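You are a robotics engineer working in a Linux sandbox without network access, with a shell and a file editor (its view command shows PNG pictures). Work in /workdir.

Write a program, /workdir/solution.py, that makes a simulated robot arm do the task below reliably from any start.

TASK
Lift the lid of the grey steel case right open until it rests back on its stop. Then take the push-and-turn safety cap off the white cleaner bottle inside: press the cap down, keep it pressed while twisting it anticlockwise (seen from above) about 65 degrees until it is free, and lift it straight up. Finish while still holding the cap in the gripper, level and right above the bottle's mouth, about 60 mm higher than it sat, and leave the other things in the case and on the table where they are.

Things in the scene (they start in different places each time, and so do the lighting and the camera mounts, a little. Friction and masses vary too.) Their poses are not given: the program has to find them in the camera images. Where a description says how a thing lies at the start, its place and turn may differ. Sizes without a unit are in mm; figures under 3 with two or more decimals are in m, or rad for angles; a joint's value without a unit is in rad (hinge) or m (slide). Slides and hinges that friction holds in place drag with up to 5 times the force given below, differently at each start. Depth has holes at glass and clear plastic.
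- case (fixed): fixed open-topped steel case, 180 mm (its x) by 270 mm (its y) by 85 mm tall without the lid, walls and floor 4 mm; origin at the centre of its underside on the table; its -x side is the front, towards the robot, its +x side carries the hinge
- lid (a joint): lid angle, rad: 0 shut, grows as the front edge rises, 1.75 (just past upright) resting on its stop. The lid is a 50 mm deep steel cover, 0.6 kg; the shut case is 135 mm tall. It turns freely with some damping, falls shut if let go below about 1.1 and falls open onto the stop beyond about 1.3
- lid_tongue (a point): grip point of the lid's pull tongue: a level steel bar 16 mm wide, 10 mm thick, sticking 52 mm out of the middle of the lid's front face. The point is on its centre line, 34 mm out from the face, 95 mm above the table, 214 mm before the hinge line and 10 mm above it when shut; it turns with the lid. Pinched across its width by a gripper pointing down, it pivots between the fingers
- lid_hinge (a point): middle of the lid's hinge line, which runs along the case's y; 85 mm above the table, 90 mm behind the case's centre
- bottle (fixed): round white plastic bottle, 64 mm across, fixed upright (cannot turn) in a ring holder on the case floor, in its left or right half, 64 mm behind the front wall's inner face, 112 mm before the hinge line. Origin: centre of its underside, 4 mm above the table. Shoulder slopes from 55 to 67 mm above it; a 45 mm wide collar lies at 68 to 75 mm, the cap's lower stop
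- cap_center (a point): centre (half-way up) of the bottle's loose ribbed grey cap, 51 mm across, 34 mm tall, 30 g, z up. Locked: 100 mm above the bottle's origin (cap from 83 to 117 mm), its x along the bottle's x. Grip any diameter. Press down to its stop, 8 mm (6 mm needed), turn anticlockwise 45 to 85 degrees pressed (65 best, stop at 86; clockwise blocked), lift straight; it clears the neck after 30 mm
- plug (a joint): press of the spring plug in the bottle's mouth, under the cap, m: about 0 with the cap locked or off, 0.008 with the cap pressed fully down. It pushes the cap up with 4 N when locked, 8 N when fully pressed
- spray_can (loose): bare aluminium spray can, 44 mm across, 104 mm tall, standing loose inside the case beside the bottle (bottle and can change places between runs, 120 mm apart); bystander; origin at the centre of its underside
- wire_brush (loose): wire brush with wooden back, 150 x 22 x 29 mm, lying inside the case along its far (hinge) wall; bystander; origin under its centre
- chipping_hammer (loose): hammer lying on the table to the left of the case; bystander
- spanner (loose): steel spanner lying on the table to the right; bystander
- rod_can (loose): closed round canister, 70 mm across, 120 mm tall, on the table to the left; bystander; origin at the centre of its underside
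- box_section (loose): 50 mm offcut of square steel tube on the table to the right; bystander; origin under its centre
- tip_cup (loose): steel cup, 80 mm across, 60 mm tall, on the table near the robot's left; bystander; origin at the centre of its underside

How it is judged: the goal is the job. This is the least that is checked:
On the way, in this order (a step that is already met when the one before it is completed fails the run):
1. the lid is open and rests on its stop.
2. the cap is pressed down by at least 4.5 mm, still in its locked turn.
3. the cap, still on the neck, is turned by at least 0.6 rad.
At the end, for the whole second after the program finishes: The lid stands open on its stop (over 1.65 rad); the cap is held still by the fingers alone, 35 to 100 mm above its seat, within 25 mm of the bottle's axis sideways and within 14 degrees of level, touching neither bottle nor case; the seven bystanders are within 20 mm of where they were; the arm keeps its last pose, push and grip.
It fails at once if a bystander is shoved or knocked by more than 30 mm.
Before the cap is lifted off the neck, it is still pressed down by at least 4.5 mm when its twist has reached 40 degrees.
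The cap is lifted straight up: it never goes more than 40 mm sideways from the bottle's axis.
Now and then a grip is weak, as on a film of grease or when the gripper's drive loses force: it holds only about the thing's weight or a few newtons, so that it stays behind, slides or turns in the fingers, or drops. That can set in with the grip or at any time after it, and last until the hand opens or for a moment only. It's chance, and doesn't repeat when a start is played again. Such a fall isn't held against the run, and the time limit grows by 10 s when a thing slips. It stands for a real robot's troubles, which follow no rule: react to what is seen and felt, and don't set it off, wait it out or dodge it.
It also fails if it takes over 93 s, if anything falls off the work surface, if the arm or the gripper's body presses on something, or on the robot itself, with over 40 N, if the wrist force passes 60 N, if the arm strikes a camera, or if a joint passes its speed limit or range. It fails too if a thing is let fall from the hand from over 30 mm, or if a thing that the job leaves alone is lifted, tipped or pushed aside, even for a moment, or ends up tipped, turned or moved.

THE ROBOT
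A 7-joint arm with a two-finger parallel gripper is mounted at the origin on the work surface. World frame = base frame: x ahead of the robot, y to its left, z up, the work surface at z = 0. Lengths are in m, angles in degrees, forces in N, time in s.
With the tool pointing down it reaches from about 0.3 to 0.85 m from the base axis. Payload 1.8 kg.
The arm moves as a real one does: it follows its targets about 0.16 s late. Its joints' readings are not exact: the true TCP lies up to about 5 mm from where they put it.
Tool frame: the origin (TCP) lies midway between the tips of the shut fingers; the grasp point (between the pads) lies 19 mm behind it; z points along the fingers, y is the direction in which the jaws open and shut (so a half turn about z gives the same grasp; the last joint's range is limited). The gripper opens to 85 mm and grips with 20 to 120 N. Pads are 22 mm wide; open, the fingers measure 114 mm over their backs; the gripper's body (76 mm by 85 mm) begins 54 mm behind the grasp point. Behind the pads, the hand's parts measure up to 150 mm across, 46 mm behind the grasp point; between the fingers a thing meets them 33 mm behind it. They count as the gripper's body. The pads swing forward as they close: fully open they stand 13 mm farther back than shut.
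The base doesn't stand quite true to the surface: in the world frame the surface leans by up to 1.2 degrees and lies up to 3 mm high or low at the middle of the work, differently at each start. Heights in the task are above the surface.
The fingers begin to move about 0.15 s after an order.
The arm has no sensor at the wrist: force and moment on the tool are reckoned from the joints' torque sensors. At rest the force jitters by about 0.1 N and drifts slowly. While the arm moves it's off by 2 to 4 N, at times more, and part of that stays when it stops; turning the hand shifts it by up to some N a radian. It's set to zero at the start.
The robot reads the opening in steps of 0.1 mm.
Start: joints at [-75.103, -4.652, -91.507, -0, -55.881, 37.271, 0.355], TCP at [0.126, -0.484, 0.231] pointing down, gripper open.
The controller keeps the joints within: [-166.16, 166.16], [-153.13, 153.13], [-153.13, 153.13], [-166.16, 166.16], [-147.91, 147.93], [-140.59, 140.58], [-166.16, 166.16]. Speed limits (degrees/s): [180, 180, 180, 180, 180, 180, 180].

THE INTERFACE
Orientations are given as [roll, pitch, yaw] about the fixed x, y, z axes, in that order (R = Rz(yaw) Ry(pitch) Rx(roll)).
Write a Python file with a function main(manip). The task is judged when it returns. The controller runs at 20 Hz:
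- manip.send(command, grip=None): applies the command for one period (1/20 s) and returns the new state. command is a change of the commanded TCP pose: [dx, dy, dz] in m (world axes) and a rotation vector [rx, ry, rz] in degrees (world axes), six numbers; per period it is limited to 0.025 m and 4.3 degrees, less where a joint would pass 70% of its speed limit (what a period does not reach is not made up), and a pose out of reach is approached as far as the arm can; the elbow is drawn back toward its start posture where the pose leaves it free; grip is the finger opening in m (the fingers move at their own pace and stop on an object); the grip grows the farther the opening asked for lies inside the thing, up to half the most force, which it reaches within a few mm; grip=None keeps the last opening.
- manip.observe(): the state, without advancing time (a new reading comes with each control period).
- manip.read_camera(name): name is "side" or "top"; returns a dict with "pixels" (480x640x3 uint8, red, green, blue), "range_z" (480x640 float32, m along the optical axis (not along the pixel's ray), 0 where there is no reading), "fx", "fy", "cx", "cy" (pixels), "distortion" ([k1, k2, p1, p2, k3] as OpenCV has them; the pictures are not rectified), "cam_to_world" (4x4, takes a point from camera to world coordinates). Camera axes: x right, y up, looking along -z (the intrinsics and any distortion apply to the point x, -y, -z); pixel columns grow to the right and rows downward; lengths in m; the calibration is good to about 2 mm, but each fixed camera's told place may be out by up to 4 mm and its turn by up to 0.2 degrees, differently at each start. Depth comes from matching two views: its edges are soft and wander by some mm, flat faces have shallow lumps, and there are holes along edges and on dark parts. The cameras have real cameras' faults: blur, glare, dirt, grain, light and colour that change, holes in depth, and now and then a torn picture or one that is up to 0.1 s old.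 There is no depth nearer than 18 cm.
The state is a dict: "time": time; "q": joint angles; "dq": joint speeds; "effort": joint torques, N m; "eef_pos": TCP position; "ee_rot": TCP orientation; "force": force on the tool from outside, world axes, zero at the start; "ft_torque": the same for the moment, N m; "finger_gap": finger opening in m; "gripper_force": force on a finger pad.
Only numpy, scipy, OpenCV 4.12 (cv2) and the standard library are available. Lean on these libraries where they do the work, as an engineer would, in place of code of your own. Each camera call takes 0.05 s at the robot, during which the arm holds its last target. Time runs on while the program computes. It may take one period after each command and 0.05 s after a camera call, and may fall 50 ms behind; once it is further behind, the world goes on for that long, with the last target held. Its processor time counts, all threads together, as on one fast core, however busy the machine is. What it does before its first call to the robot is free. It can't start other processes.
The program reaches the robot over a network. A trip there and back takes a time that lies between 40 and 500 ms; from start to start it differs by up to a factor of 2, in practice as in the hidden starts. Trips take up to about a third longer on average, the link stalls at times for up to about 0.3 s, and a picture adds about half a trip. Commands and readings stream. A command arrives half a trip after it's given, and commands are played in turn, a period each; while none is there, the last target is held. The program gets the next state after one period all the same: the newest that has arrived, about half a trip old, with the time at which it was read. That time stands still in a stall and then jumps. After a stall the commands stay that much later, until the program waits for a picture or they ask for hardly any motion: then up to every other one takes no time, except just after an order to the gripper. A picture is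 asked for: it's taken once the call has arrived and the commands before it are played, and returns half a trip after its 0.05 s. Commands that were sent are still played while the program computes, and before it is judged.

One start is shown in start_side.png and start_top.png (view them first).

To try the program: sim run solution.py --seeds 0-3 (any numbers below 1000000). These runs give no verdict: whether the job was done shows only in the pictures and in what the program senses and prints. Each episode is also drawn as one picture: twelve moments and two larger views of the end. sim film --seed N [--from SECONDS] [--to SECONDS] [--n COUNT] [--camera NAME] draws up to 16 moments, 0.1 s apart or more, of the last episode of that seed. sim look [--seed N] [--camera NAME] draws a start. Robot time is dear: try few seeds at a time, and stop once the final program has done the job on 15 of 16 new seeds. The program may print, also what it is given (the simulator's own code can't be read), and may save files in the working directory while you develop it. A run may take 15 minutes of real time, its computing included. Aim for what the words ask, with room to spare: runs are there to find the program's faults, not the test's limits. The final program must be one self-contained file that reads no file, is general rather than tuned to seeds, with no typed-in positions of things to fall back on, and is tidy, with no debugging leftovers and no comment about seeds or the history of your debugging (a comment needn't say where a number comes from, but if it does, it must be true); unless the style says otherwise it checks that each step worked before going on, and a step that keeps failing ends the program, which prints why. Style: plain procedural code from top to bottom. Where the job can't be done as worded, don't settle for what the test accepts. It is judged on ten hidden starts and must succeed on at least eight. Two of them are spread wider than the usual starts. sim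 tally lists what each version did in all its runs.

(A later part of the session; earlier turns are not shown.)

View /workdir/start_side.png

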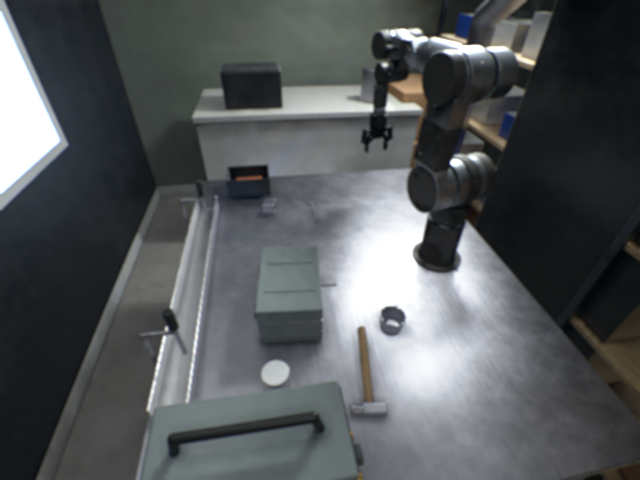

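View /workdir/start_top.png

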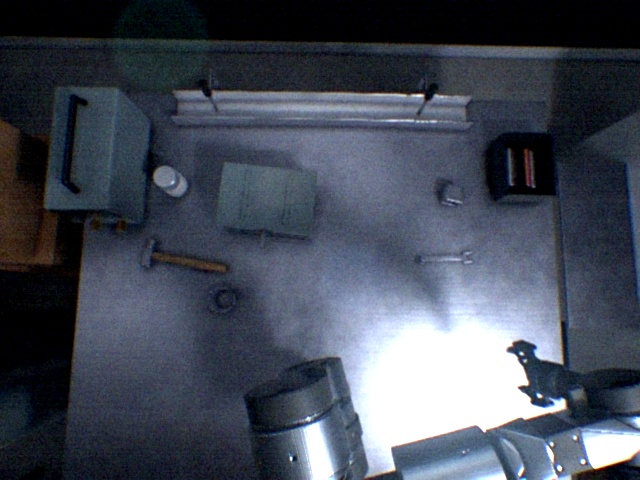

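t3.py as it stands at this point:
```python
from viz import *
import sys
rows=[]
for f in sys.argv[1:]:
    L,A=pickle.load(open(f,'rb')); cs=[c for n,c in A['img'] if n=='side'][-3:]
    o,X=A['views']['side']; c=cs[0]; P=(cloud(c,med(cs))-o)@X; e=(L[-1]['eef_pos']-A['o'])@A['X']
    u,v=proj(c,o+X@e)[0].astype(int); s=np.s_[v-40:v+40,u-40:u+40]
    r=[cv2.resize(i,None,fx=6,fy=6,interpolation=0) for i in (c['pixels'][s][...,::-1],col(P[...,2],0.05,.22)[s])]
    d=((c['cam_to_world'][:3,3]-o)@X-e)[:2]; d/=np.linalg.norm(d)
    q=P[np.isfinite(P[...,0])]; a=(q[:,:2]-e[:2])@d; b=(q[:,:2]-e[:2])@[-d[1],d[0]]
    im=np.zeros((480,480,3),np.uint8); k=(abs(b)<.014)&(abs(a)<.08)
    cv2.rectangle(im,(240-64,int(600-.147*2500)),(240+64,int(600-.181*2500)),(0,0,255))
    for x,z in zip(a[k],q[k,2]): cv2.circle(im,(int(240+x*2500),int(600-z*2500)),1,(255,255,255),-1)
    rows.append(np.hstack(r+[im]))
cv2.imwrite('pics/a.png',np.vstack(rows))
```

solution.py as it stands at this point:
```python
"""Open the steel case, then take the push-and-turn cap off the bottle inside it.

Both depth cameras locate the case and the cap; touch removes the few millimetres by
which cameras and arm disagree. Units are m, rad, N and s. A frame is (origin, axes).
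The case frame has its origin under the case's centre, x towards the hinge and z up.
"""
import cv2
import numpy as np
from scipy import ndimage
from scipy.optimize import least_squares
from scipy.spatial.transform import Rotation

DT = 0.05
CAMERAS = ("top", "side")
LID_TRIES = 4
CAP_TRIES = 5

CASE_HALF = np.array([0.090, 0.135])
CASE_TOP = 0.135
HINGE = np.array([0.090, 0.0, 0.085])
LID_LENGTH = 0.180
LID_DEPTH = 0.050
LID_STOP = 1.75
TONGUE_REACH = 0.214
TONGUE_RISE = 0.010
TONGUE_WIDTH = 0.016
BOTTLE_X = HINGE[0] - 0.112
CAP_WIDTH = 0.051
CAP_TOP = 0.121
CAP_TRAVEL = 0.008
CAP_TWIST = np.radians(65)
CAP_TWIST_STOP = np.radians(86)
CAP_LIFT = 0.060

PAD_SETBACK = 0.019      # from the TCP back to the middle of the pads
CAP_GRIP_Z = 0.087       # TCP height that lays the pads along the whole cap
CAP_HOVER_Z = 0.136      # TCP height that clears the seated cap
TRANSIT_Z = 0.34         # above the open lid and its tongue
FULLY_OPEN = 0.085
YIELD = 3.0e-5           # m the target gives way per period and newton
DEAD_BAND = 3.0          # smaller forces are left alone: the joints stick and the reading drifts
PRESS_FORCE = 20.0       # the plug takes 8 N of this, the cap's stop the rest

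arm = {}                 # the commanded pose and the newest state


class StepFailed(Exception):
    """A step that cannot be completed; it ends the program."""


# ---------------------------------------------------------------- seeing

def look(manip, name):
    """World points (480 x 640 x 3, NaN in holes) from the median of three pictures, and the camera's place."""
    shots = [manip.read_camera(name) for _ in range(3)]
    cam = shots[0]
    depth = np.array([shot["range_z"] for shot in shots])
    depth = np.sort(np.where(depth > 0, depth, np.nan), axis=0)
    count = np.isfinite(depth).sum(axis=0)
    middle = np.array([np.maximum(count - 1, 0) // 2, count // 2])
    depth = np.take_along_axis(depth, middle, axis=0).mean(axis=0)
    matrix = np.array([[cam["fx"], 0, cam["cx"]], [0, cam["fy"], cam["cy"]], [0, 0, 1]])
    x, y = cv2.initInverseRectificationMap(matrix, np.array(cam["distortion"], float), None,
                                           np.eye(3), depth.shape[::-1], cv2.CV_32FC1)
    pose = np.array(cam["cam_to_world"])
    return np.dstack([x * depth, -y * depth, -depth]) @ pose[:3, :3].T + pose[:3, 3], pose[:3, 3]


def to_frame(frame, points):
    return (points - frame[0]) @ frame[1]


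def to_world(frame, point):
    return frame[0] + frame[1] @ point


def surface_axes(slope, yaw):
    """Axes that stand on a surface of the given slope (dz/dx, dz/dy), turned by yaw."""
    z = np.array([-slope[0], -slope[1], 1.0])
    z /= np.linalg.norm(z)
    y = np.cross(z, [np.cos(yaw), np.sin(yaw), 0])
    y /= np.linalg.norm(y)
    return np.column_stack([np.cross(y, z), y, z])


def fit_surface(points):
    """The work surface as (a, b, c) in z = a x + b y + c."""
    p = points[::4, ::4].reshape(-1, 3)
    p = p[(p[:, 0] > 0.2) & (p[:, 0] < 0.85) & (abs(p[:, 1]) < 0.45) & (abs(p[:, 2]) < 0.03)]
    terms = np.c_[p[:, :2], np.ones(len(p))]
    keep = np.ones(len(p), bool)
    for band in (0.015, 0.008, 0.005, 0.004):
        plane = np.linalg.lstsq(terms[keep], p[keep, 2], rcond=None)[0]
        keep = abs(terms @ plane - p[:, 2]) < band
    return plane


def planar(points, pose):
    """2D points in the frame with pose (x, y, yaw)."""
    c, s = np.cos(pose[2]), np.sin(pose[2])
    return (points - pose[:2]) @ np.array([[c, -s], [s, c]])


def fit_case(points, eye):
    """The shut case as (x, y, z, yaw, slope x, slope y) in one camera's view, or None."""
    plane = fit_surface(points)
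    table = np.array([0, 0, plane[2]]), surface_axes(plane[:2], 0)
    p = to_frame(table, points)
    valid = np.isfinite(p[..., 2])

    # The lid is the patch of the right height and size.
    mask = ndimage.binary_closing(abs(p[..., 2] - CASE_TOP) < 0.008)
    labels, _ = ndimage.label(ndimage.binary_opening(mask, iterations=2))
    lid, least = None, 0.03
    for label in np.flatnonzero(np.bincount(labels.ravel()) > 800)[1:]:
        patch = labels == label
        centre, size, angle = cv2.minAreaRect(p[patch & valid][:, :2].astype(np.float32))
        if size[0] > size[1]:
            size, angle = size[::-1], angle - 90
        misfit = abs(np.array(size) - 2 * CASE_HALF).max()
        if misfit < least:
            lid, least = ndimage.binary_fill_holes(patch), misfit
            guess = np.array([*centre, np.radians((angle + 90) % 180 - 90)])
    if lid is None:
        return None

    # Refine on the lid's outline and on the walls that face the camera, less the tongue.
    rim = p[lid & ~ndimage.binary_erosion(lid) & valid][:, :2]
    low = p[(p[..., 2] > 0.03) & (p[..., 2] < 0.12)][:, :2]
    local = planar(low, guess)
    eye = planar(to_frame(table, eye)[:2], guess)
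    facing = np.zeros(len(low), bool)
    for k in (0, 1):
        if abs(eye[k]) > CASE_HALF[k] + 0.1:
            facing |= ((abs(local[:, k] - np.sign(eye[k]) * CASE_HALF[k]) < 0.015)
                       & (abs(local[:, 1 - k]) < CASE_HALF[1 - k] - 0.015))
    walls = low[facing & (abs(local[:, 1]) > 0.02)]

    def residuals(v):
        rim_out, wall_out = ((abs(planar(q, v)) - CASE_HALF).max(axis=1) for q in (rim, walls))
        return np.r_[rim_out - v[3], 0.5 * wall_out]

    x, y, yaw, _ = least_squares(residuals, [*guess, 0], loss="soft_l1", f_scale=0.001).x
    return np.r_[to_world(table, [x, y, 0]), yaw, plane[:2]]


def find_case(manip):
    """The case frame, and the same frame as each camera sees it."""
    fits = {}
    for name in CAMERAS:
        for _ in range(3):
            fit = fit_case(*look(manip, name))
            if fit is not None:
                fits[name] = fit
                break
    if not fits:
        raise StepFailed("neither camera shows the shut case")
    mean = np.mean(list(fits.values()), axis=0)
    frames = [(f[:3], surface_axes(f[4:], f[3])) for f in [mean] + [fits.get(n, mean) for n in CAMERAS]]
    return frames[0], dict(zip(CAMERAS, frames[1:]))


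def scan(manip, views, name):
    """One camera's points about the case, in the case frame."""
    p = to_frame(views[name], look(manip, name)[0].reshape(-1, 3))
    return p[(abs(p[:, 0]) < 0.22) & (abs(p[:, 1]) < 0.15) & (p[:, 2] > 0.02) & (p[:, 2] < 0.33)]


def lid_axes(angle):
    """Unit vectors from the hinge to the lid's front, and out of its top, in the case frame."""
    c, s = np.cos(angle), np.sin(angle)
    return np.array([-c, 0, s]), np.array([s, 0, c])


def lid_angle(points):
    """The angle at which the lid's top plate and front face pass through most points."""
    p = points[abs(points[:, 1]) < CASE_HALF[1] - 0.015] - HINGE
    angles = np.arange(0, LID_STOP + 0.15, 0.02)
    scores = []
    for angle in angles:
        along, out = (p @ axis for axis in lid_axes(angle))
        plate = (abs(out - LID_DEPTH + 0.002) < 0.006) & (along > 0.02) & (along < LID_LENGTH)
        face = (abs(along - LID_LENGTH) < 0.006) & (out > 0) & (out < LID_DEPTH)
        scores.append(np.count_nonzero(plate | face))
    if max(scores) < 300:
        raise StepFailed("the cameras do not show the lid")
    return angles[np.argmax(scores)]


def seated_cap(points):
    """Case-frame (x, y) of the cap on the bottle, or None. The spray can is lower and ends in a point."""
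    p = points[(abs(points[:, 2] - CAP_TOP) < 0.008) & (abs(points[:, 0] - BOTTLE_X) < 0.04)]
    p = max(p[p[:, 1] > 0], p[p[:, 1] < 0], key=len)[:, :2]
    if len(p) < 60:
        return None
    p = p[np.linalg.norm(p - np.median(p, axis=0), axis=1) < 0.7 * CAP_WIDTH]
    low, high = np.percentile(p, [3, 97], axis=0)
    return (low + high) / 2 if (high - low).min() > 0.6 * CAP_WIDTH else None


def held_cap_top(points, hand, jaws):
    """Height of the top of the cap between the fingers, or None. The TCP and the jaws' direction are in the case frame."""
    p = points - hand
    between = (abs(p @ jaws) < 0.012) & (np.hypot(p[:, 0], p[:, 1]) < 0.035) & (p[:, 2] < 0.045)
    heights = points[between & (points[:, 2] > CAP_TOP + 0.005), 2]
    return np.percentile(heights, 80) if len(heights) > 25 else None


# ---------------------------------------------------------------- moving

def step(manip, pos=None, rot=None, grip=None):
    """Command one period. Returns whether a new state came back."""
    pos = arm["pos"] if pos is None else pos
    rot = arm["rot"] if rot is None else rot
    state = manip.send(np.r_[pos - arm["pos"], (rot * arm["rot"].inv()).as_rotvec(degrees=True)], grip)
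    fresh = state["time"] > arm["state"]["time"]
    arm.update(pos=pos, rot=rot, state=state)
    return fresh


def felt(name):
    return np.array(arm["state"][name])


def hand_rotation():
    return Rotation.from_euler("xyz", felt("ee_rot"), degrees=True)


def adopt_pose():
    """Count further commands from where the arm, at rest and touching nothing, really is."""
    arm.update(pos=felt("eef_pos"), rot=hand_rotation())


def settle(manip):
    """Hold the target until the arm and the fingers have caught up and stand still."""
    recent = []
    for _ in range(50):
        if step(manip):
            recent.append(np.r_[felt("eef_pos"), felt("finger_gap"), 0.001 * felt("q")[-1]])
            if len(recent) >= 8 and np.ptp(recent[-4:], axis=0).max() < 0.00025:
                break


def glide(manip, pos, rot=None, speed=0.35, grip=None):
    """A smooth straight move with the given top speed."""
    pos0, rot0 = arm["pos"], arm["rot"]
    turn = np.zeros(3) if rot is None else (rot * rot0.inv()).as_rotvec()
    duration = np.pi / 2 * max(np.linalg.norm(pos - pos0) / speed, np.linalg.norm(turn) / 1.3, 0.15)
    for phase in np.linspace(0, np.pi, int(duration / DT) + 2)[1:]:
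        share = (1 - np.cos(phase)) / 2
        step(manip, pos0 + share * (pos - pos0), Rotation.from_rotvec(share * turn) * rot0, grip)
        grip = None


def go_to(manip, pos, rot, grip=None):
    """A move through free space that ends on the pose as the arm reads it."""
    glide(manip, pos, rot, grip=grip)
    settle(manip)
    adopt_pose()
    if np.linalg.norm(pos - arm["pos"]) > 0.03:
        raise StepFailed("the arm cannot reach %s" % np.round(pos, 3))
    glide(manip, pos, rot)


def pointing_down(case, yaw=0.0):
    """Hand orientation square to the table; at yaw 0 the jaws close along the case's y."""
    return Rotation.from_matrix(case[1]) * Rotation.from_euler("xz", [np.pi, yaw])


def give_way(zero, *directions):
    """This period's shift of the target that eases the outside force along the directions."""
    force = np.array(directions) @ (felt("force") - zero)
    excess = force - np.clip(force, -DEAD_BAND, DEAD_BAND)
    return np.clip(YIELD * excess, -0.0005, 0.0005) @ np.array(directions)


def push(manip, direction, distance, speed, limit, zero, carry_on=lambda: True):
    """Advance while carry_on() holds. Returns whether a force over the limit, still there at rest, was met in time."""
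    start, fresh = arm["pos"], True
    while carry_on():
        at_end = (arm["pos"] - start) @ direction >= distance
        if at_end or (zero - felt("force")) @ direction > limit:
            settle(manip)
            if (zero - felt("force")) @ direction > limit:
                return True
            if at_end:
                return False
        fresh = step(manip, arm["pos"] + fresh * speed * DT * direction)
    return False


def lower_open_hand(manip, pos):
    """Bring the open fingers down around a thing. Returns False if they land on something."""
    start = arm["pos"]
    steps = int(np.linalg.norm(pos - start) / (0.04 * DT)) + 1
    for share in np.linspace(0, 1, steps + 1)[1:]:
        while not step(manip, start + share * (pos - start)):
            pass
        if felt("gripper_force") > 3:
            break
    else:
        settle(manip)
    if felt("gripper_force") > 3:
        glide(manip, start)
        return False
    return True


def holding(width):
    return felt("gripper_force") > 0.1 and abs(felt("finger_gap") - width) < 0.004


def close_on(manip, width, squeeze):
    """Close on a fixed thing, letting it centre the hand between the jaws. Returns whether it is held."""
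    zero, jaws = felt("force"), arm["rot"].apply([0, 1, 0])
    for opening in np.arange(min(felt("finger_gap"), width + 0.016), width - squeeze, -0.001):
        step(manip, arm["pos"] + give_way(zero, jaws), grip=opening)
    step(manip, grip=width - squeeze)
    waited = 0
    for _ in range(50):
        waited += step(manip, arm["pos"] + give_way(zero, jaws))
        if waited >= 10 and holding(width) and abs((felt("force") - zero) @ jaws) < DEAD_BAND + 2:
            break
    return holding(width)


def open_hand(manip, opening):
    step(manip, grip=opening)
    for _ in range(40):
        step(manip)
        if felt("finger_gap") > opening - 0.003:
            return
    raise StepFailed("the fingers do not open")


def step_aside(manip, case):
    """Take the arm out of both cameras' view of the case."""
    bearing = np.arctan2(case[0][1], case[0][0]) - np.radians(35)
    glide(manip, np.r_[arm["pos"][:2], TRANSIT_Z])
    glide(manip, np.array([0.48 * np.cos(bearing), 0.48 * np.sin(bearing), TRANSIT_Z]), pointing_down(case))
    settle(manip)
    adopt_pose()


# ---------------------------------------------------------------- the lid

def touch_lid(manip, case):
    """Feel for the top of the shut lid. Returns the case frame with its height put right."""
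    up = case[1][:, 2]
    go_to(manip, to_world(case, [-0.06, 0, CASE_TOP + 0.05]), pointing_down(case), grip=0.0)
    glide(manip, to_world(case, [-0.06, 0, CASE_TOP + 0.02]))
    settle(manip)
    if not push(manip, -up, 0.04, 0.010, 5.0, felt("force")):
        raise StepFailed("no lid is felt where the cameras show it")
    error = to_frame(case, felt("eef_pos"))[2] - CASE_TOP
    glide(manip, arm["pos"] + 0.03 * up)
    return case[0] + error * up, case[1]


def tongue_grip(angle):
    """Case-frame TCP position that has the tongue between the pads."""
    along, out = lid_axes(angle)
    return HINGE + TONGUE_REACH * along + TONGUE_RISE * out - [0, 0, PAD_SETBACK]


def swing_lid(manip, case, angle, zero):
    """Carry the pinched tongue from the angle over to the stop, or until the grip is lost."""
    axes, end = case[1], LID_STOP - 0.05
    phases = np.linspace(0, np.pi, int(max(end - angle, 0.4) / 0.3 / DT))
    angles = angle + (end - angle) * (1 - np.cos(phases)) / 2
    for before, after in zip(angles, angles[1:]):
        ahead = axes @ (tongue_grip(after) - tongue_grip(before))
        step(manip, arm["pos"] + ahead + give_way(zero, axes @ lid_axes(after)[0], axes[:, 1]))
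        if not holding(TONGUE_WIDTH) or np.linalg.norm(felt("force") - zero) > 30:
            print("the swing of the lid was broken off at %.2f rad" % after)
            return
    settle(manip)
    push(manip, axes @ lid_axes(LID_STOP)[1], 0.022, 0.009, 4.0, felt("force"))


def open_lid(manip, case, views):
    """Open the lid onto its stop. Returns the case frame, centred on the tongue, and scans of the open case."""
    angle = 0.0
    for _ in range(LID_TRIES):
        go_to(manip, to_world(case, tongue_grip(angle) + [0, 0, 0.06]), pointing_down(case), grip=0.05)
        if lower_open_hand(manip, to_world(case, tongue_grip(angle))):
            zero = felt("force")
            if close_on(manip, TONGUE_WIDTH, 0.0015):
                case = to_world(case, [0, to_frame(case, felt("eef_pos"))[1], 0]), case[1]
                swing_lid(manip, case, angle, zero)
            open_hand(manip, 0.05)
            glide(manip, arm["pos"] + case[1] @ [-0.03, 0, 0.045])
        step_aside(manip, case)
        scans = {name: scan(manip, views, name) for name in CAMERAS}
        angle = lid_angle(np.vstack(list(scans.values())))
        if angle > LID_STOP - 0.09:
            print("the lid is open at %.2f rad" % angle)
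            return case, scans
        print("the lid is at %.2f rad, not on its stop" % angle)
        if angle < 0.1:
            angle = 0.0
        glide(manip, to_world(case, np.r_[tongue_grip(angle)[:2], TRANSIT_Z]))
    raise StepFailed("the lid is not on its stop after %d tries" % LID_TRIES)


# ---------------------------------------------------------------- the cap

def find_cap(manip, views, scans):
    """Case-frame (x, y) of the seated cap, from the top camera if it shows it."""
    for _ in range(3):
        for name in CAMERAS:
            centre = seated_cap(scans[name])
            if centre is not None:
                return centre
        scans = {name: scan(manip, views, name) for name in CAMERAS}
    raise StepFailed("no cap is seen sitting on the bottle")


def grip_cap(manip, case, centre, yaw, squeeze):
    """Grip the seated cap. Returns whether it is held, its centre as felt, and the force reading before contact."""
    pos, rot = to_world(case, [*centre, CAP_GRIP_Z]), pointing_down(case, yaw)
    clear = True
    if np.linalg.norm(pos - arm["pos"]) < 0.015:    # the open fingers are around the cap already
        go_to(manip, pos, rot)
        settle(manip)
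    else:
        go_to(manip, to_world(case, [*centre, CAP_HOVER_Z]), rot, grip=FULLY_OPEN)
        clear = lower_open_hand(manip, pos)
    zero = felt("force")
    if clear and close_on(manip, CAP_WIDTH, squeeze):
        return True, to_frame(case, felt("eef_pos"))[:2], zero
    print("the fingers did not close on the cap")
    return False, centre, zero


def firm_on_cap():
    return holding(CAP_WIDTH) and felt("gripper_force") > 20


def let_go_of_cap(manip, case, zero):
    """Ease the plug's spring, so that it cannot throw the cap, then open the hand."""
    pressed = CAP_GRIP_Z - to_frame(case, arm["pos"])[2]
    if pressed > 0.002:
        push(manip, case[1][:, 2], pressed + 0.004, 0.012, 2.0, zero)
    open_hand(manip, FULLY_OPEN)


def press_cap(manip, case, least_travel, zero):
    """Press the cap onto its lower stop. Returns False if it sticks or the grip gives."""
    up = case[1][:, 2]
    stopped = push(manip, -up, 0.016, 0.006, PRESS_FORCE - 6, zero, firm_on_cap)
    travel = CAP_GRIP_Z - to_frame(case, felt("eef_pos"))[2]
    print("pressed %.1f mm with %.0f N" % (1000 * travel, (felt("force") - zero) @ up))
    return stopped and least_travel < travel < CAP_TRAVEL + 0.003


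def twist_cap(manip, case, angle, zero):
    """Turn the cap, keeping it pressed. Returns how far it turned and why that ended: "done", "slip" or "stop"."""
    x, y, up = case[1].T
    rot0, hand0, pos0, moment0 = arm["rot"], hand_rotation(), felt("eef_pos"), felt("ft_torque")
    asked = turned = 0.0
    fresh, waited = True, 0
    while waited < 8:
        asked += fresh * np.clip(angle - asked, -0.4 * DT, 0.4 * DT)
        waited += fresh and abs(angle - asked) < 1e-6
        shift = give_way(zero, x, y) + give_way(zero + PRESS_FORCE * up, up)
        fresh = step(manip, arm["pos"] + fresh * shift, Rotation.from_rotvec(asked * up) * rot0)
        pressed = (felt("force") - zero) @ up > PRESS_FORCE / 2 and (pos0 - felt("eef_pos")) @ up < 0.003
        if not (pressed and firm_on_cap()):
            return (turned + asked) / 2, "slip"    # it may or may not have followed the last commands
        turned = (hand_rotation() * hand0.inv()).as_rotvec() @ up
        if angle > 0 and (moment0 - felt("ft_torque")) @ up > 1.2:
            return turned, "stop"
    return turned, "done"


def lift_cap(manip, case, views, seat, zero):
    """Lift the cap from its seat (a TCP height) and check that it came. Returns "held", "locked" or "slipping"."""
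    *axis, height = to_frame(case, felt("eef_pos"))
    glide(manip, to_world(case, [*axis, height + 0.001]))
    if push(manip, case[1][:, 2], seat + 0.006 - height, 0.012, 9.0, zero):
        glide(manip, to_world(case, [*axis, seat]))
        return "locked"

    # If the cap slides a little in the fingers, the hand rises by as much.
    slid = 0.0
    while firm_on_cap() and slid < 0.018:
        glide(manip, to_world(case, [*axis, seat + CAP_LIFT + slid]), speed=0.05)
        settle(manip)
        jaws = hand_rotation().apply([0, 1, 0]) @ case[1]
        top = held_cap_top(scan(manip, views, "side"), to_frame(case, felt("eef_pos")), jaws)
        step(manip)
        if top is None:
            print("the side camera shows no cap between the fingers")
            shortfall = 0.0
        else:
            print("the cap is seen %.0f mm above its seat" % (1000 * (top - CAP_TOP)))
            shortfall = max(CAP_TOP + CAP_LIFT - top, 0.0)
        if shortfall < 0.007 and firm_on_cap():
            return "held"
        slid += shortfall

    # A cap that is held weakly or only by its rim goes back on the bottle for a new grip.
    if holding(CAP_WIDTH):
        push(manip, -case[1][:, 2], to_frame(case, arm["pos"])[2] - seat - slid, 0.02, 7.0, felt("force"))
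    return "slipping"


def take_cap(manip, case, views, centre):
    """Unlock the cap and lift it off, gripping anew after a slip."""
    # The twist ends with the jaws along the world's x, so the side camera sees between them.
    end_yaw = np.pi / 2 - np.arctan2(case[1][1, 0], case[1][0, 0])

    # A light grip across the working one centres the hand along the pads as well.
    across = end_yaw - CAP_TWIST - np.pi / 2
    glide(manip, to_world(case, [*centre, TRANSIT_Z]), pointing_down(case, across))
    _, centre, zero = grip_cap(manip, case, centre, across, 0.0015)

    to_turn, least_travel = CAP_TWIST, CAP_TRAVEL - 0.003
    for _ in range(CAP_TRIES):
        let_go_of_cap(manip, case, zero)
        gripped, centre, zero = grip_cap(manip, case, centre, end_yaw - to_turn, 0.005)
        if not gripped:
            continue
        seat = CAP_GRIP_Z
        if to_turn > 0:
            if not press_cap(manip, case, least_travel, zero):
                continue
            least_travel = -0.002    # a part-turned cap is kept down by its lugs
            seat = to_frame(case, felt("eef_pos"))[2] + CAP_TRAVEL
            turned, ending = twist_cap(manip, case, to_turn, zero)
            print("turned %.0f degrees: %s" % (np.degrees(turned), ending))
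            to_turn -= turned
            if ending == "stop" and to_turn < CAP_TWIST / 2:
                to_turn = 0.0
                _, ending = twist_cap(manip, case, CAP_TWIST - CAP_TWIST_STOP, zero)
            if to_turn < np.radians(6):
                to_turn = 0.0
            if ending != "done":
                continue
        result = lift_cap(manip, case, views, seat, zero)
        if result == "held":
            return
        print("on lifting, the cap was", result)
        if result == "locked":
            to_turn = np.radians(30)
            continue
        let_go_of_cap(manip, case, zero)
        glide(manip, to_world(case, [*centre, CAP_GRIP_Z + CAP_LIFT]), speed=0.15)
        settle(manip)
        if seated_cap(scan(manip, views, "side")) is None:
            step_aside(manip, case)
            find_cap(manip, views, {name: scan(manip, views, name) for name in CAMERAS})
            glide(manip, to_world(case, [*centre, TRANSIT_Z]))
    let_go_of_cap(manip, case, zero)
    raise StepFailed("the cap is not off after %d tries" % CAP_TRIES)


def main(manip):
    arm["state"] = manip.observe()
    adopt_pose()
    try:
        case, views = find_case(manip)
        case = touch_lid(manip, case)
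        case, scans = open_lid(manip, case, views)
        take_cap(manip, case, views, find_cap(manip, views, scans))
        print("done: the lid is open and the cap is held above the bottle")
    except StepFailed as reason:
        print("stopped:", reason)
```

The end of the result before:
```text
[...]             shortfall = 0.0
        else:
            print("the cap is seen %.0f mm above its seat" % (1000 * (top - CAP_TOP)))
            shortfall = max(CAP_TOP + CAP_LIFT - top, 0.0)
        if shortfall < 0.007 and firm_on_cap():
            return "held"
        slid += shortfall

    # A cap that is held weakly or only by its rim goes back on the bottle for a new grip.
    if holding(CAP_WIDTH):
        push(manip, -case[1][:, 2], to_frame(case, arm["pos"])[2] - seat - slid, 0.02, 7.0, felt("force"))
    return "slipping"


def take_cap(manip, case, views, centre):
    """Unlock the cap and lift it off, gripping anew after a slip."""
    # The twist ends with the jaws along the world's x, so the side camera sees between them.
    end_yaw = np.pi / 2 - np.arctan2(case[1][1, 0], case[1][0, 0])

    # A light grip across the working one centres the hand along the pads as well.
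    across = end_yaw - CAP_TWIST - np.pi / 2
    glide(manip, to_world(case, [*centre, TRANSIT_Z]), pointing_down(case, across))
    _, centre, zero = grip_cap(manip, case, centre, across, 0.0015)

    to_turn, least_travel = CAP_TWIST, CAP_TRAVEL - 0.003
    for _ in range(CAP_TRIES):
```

```bash
cd /workdir; python - <<'E'
s=open('solution.py').read()
def rep(a,b):
    global s
    assert s.count(a)==1,a
    s=s.replace(a,b)
rep('''

class StepFailed(Exception):
    """A step that cannot be completed; it ends the program."""
''','')
s=s.replace("StepFailed","RuntimeError")
h='''def holding(width):
    return felt("gripper_force") > 0.1 and abs(felt("finger_gap") - width) < 0.004


'''
f='''def firm_on_cap():
    return holding(CAP_WIDTH) and felt("gripper_force") > 20


'''
rep(h,''); rep(f,''); rep('def adopt_pose():',h+f+'def adopt_pose():')
rep('''carry_on=lambda: True):
    """Advance while carry_on() holds. Returns whether a force over the limit, still there at rest, was met in time."""
''','''needs_grip=False):
    """Advance until a force over the limit resists, also at rest. Returns whether that happened.

    It gives up at the end of the distance or, with needs_grip, when the grip on the cap weakens.
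    """
''')
rep("while carry_on():","while firm_on_cap() or not needs_grip:")
rep("zero, firm_on_cap)","zero, needs_grip=True)")
rep('''        if not holding(TONGUE_WIDTH) or np.linalg.norm(felt("force") - zero) > 30:
            print("the swing of the lid was broken off at %.2f rad" % after)
            return
''','''        if not swing_is_sound(zero):
            # Stop and ease any strain first: a lid that is still held must not be let fall.
            for _ in range(10):
                step(manip, arm["pos"] + give_way(zero, *axes.T))
            if not swing_is_sound(zero):
                print("the swing of the lid was broken off at %.2f rad" % after)
                return
''')
rep('''def swing_lid(''','''def swing_is_sound(zero):
    return holding(TONGUE_WIDTH) and np.linalg.norm(felt("force") - zero) < 25


def swing_lid(''')
rep('''    """Height of the top of the cap between the fingers, or None. The TCP and the jaws' direction are in the case frame."""''','''    """Height of the top of the cap between the fingers, or None. All arguments are in the case frame."""''')
open('solution.py','w').write(s)
E
sim run solution.py --seeds 100-105
```

```text
seed 100: ran (54.93 s, 0.13 s of it while the program computed)
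  peaks (forces smoothed over 0.04 s; joint_speed as a share of its limit): {'wrist_N': 21.92, 'joint_speed': 0.44}
  printed:
    the lid is open at 1.72 rad
    pressed 6.8 mm with 20 N
    turned 65 degrees: done
    the cap is seen 58 mm above its seat
    done: the lid is open and the cap is held above the bottle
seed 101: ran (54.57 s, 0.19 s of it while the program computed)
  peaks (forces smoothed over 0.04 s; joint_speed as a share of its limit): {'wrist_N': 22.03, 'joint_speed': 0.57}
  printed:
    the lid is open at 1.76 rad
    pressed 7.3 mm with 23 N
    turned 64 degrees: done
    the cap is seen 58 mm above its seat
    done: the lid is open and the cap is held above the bottle
seed 102: ran (53.43 s, 0.16 s of it while the program computed)
  peaks (forces smoothed over 0.04 s; joint_speed as a share of its limit): {'wrist_N': 23.6, 'joint_speed': 0.54}
  printed:
    the lid is open at 1.74 rad
    pressed 7.4 mm with 22 N
    turned 65 degrees: done
    the cap is seen 61 mm above its seat
    done: the lid is open and the cap is held above the bottle
seed 103: ran (53.56 s, 0.14 s of it while the program computed)
  peaks (forces smoothed over 0.04 s; joint_speed as a share of its limit): {'wrist_N': 30.81, 'joint_speed': 0.61}
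  printed:
    the lid is open at 1.76 rad
    pressed 7.3 mm with 20 N
    turned 65 degrees: done
    the cap is seen 58 mm above its seat
    done: the lid is open and the cap is held above the bottle
seed 104: ran (55.57 s, 0.12 s of it while the program computed)
  peaks (forces smoothed over 0.04 s; joint_speed as a share of its limit): {'wrist_N': 27.52, 'joint_speed': 0.46}
  printed:
    the lid is open at 1.76 rad
    pressed 6.7 mm with 20 N
    turned 65 degrees: done
    the cap is seen 61 mm above its seat
    done: the lid is open and the cap is held above the bottle
seed 105: ran (55.25 s, 0.12 s of it while the program computed)
  peaks (forces smoothed over 0.04 s; joint_speed as a share of its limit): {'wrist_N': 21.09, 'joint_speed': 0.58}
  printed:
    the lid is open at 1.76 rad
    pressed 7.3 mm with 21 N
    turned 65 degrees: done
    the cap is seen 59 mm above its seat
    done: the lid is open and the cap is held above the bottle
seed 100 drawn, picture: /workdir/pics/film_20_100.png
seed 101 drawn, picture: /workdir/pics/film_20_101.png
seed 102 drawn, picture: /workdir/pics/film_20_102.png
seed 103 drawn, picture: /workdir/pics/film_20_103.png
seed 104 drawn, picture: /workdir/pics/film_20_104.png
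seed 105 drawn, picture: /workdir/pics/film_20_105.png
6 run
```

View /workdir/pics/film_20_103.png

```bash
cd /workdir; sim run solution.py --seeds 106-115 | grep -v drawn
```

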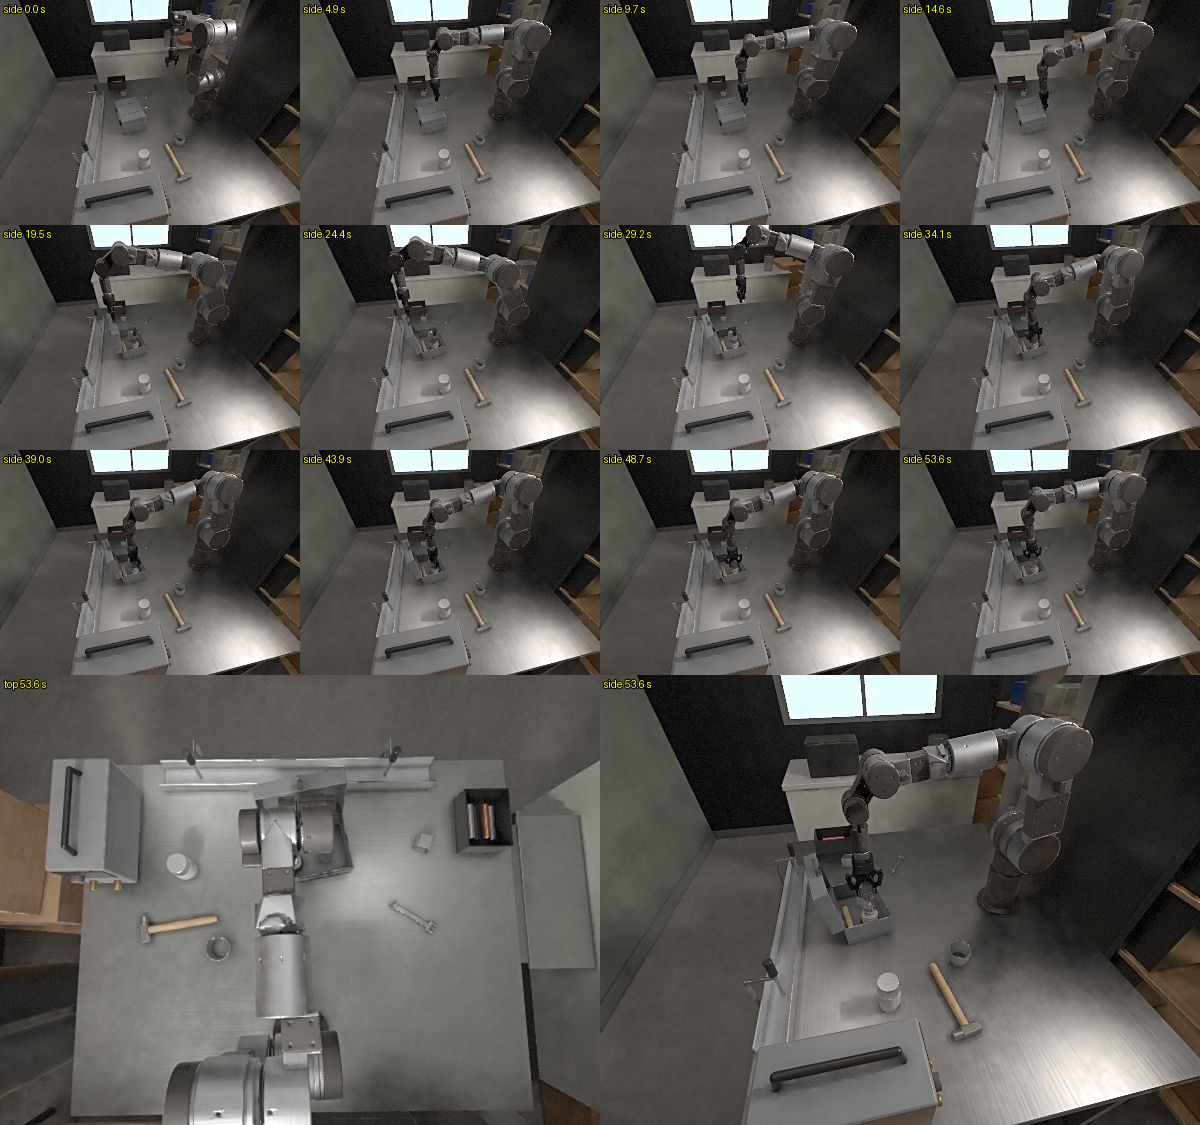

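```text
seed 106: ran (53.68 s, 0.12 s of it while the program computed)
  peaks (forces smoothed over 0.04 s; joint_speed as a share of its limit): {'wrist_N': 27.4, 'joint_speed': 0.55}
  printed:
    the lid is open at 1.74 rad
    pressed 5.9 mm with 24 N
    turned 65 degrees: done
    the cap is seen 61 mm above its seat
    done: the lid is open and the cap is held above the bottle
seed 107: ran (54.63 s, 0.14 s of it while the program computed)
  peaks (forces smoothed over 0.04 s; joint_speed as a share of its limit): {'wrist_N': 28.95, 'joint_speed': 0.56}
  printed:
    the lid is open at 1.76 rad
    pressed 7.7 mm with 21 N
    turned 65 degrees: done
    the cap is seen 58 mm above its seat
    done: the lid is open and the cap is held above the bottle
seed 108: ran (55.02 s, 0.16 s of it while the program computed)
  peaks (forces smoothed over 0.04 s; joint_speed as a share of its limit): {'wrist_N': 27.66, 'joint_speed': 0.59}
  printed:
    the lid is open at 1.76 rad
    pressed -1.4 mm with -0 N
    pressed 7.7 mm with 21 N
    turned 65 degrees: done
    the cap is seen 59 mm above its seat
    done: the lid is open and the cap is held above the bottle
seed 109: ran (54.08 s, 0.15 s of it while the program computed)
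  peaks (forces smoothed over 0.04 s; joint_speed as a share of its limit): {'wrist_N': 24.3, 'joint_speed': 0.53}
  printed:
    the lid is open at 1.76 rad
    pressed 9.0 mm with 21 N
    turned 65 degrees: done
    the cap is seen 57 mm above its seat
    done: the lid is open and the cap is held above the bottle
seed 110: ran (55.01 s, 0.13 s of it while the program computed)
  peaks (forces smoothed over 0.04 s; joint_speed as a share of its limit): {'wrist_N': 27.44, 'joint_speed': 0.53}
  printed:
    the lid is open at 1.74 rad
    pressed 6.0 mm with 21 N
    turned 65 degrees: done
    the cap is seen 58 mm above its seat
    done: the lid is open and the cap is held above the bottle
seed 111: ran (53.01 s, 0.14 s of it while the program computed)
  peaks (forces smoothed over 0.04 s; joint_speed as a share of its limit): {'wrist_N': 20.79, 'joint_speed': 0.58}
  printed:
    the lid is open at 1.74 rad
    pressed 7.8 mm with 22 N
    turned 65 degrees: done
    the cap is seen 60 mm above its seat
    done: the lid is open and the cap is held above the bottle
seed 112: ran (53.93 s, 0.14 s of it while the program computed)
  peaks (forces smoothed over 0.04 s; joint_speed as a share of its limit): {'wrist_N': 26.09, 'joint_speed': 0.47}
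  printed:
    the lid is open at 1.74 rad
    pressed 6.8 mm with 23 N
    turned 65 degrees: done
    the cap is seen 61 mm above its seat
    done: the lid is open and the cap is held above the bottle
seed 113: ran (54.09 s, 0.12 s of it while the program computed)
  peaks (forces smoothed over 0.04 s; joint_speed as a share of its limit): {'wrist_N': 21.85, 'joint_speed': 0.57}
  printed:
    the lid is open at 1.74 rad
    pressed 7.8 mm with 21 N
    turned 64 degrees: done
    the cap is seen 60 mm above its seat
    done: the lid is open and the cap is held above the bottle
seed 114: ran (54.79 s, 0.13 s of it while the program computed)
  peaks (forces smoothed over 0.04 s; joint_speed as a share of its limit): {'wrist_N': 26.94, 'joint_speed': 0.61}
  printed:
    the lid is open at 1.76 rad
    pressed 7.2 mm with 25 N
    turned 65 degrees: done
    the cap is seen 57 mm above its seat
    done: the lid is open and the cap is held above the bottle
seed 115: ran (53.38 s, 0.12 s of it while the program computed)
  peaks (forces smoothed over 0.04 s; joint_speed as a share of its limit): {'wrist_N': 21.96, 'joint_speed': 0.56}
  printed:
    the lid is open at 1.76 rad
    pressed 6.8 mm with 20 N
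    turned 65 degrees: done
    the cap is seen 60 mm above its seat
    done: the lid is open and the cap is held above the bottle
10 run
```

```bash
cd /workdir; python - <<'E'
import cv2,glob,numpy as np
t=[]
for s in range(100,116):
    im=cv2.imread(glob.glob('pics/film_*_%d.png'%s)[0])[820:970,790:950]
    im=cv2.resize(im,None,fx=2.6,fy=2.6,interpolation=cv2.INTER_CUBIC); im=np.clip(im*(120/im.mean()),0,255).astype(np.uint8)
    cv2.putText(im,str(s),(5,20),0,.7,(0,255,255),2);t.append(im)
cv2.imwrite('pics/a.png',np.vstack([np.hstack(t[i:i+4]) for i in range(0,16,4)]))
E
sim tally; grep -n "open(\|pickle\|seed" solution.py; sed -n 1,50p solution.py; tail -62 solution.py
```

View /workdir/pics/a.png

```text
version 1, probe.py: 3 runs, on seeds 0-2; peak wrist force 1 N, highest fall 0 mm, largest shift of a thing to be left alone 0 mm
version 2, e1.py: 2 runs, on seeds 0-1; peak wrist force 22 N, highest fall 0 mm, largest shift of a thing to be left alone 0 mm
version 3, dev.py: 1 runs, on seeds 2; peak wrist force 26 N, highest fall 0 mm, largest shift of a thing to be left alone 0 mm
version 4, dev.py: 4 runs, on seeds 3-6; peak wrist force 36 N, highest fall 0 mm, largest shift of a thing to be left alone 0 mm
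version 5, dev1.py: 1 runs, on seeds 7; peak wrist force 27 N, highest fall 0 mm, largest shift of a thing to be left alone 0 mm
version 6, dev2.py: 1 runs, on seeds 8; peak wrist force 23 N, highest fall 33 mm, largest shift of a thing to be left alone 0 mm
version 7, dev1.py: 1 runs, on seeds 7; peak wrist force 29 N, highest fall 0 mm, largest shift of a thing to be left alone 0 mm
version 8, dev1.py: 1 runs, on seeds 9; peak wrist force 25 N, highest fall 0 mm, largest shift of a thing to be left alone 0 mm
version 9, solution.py as it stands: 16 runs, on seeds 100-115; peak wrist force 31 N, highest fall 0 mm, largest shift of a thing to be left alone 0 mm
"""Open the steel case, then take the push-and-turn cap off the bottle inside it.

Both depth cameras locate the case and the cap; touch removes the few millimetres by
which cameras and arm disagree. Units are m, rad, N and s. A frame is (origin, axes).
The case frame has its origin under the case's centre, x towards the hinge and z up.
"""
import cv2
import numpy as np
from scipy import ndimage
from scipy.optimize import least_squares
from scipy.spatial.transform import Rotation

DT = 0.05
CAMERAS = ("top", "side")
LID_TRIES = 4
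CAP_TRIES = 5

CASE_HALF = np.array([0.090, 0.135])
CASE_TOP = 0.135
HINGE = np.array([0.090, 0.0, 0.085])
LID_LENGTH = 0.180
LID_DEPTH = 0.050
LID_STOP = 1.75
TONGUE_REACH = 0.214
TONGUE_RISE = 0.010
TONGUE_WIDTH = 0.016
BOTTLE_X = HINGE[0] - 0.112
CAP_WIDTH = 0.051
CAP_TOP = 0.121
CAP_TRAVEL = 0.008
CAP_TWIST = np.radians(65)
CAP_TWIST_STOP = np.radians(86)
CAP_LIFT = 0.060

PAD_SETBACK = 0.019      # from the TCP back to the middle of the pads
CAP_GRIP_Z = 0.087       # TCP height that lays the pads along the whole cap
CAP_HOVER_Z = 0.136      # TCP height that clears the seated cap
TRANSIT_Z = 0.34         # above the open lid and its tongue
FULLY_OPEN = 0.085
YIELD = 3.0e-5           # m the target gives way per period and newton
DEAD_BAND = 3.0          # smaller forces are left alone: the joints stick and the reading drifts
PRESS_FORCE = 20.0       # the plug takes 8 N of this, the cap's stop the rest

arm = {}                 # the commanded pose and the newest state


# ---------------------------------------------------------------- seeing

def look(manip, name):
    """World points (480 x 640 x 3, NaN in holes) from the median of three pictures, and the camera's place."""

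def take_cap(manip, case, views, centre):
    """Unlock the cap and lift it off, gripping anew after a slip."""
    # The twist ends with the jaws along the world's x, so the side camera sees between them.
    end_yaw = np.pi / 2 - np.arctan2(case[1][1, 0], case[1][0, 0])

    # A light grip across the working one centres the hand along the pads as well.
    across = end_yaw - CAP_TWIST - np.pi / 2
    glide(manip, to_world(case, [*centre, TRANSIT_Z]), pointing_down(case, across))
    _, centre, zero = grip_cap(manip, case, centre, across, 0.0015)

    to_turn, least_travel = CAP_TWIST, CAP_TRAVEL - 0.003
    for _ in range(CAP_TRIES):
        let_go_of_cap(manip, case, zero)
        gripped, centre, zero = grip_cap(manip, case, centre, end_yaw - to_turn, 0.005)
        if not gripped:
            continue
        seat = CAP_GRIP_Z
        if to_turn > 0:
            if not press_cap(manip, case, least_travel, zero):
                continue
            least_travel = -0.002    # a part-turned cap is kept down by its lugs
            seat = to_frame(case, felt("eef_pos"))[2] + CAP_TRAVEL
            turned, ending = twist_cap(manip, case, to_turn, zero)
            print("turned %.0f degrees: %s" % (np.degrees(turned), ending))
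            to_turn -= turned
            if ending == "stop" and to_turn < CAP_TWIST / 2:
                to_turn = 0.0
                _, ending = twist_cap(manip, case, CAP_TWIST - CAP_TWIST_STOP, zero)
            if to_turn < np.radians(6):
                to_turn = 0.0
            if ending != "done":
                continue
        result = lift_cap(manip, case, views, seat, zero)
        if result == "held":
            return
        print("on lifting, the cap was", result)
        if result == "locked":
            to_turn = np.radians(30)
            continue
        let_go_of_cap(manip, case, zero)
        glide(manip, to_world(case, [*centre, CAP_GRIP_Z + CAP_LIFT]), speed=0.15)
        settle(manip)
        if seated_cap(scan(manip, views, "side")) is None:
            step_aside(manip, case)
            find_cap(manip, views, {name: scan(manip, views, name) for name in CAMERAS})
            glide(manip, to_world(case, [*centre, TRANSIT_Z]))
    let_go_of_cap(manip, case, zero)
    raise RuntimeError("the cap is not off after %d tries" % CAP_TRIES)


def main(manip):
    arm["state"] = manip.observe()
    adopt_pose()
    try:
        case, views = find_case(manip)
        case = touch_lid(manip, case)
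        case, scans = open_lid(manip, case, views)
        take_cap(manip, case, views, find_cap(manip, views, scans))
        print("done: the lid is open and the cap is held above the bottle")
    except RuntimeError as reason:
        print("stopped:", reason)
```

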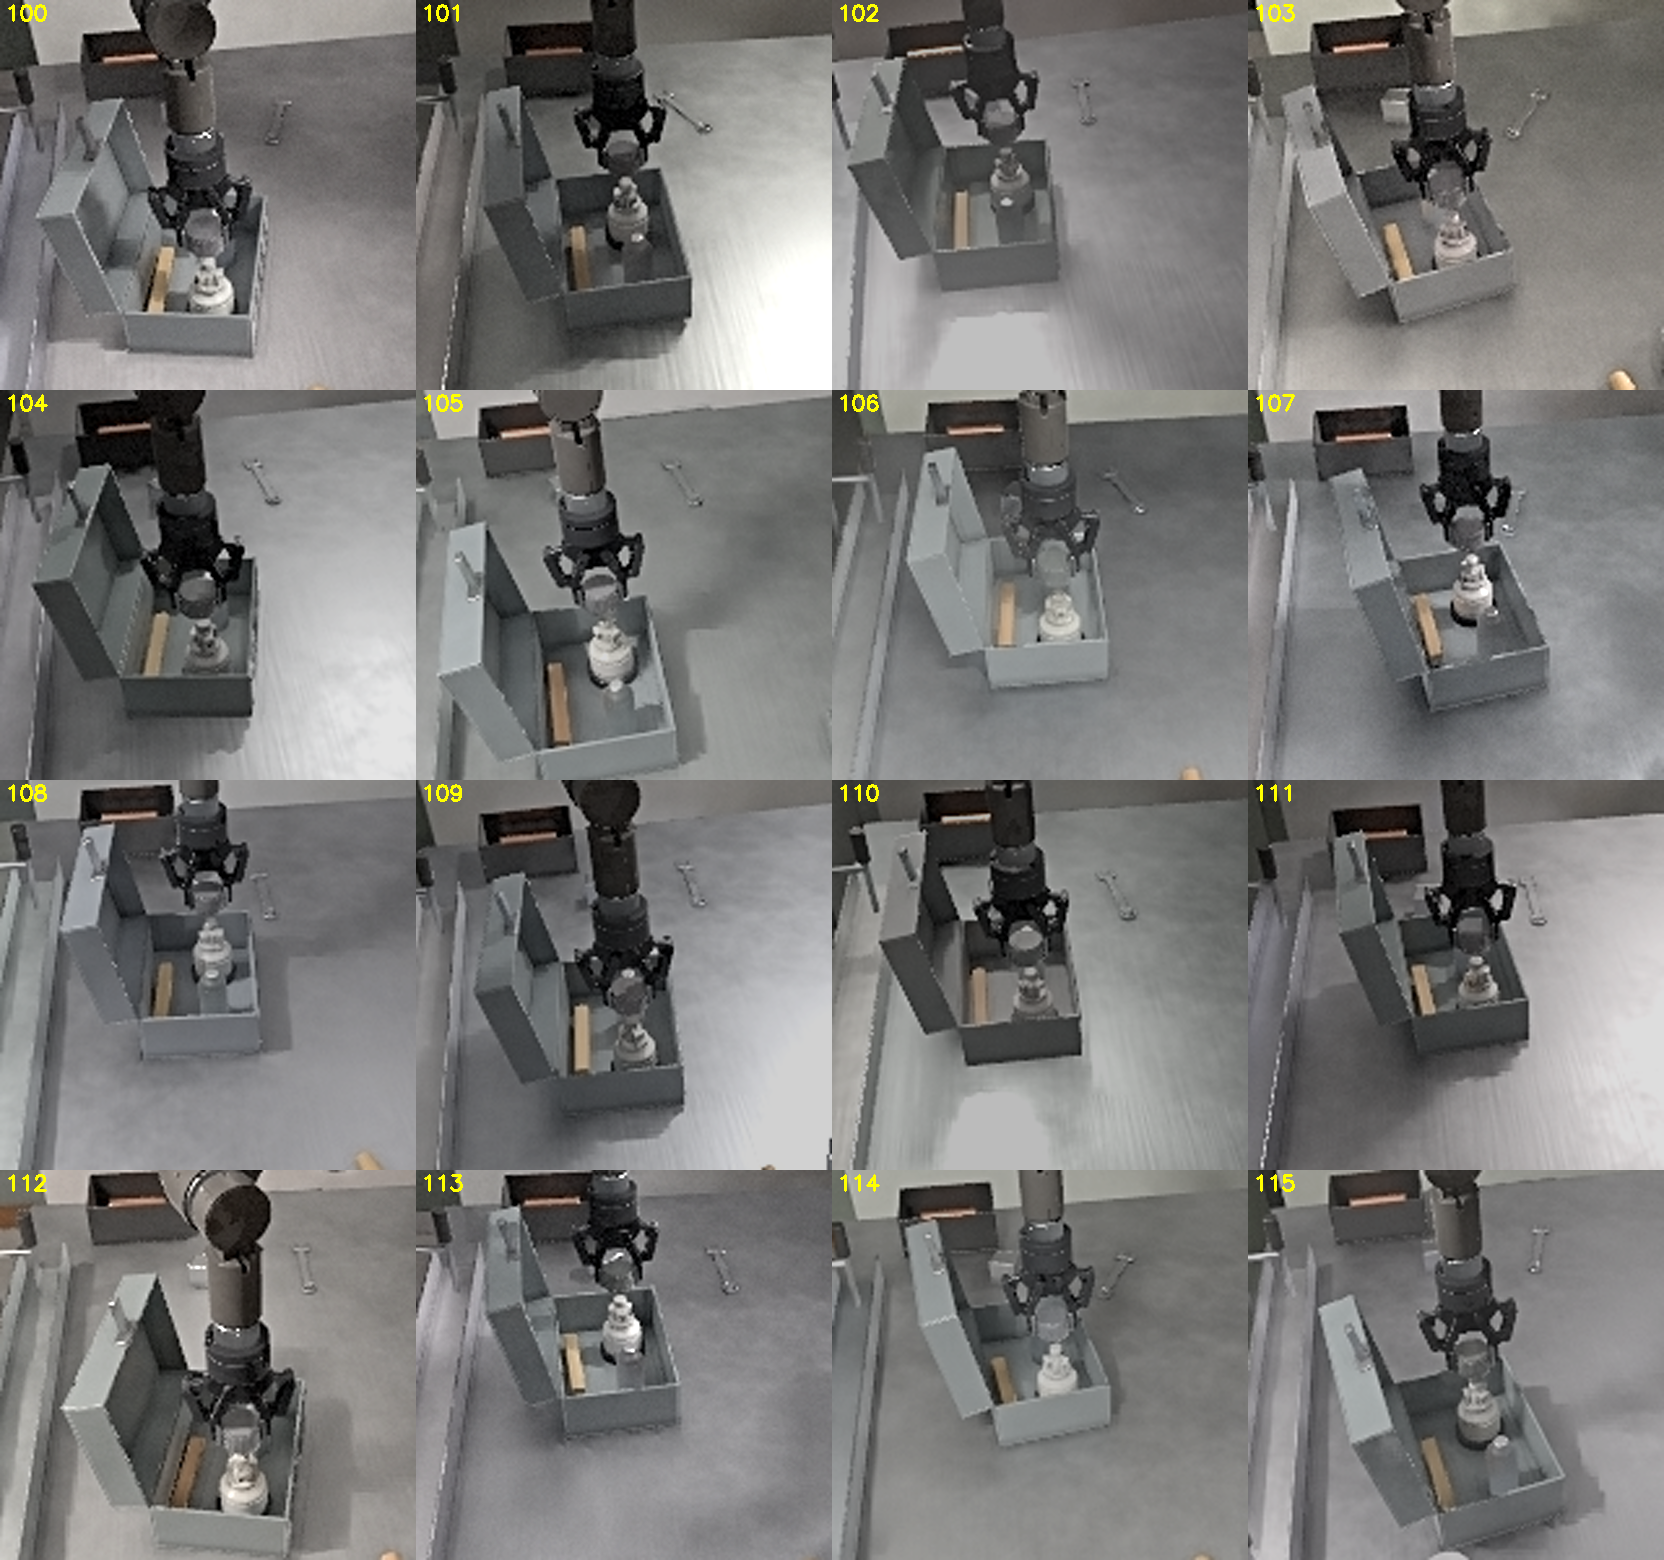

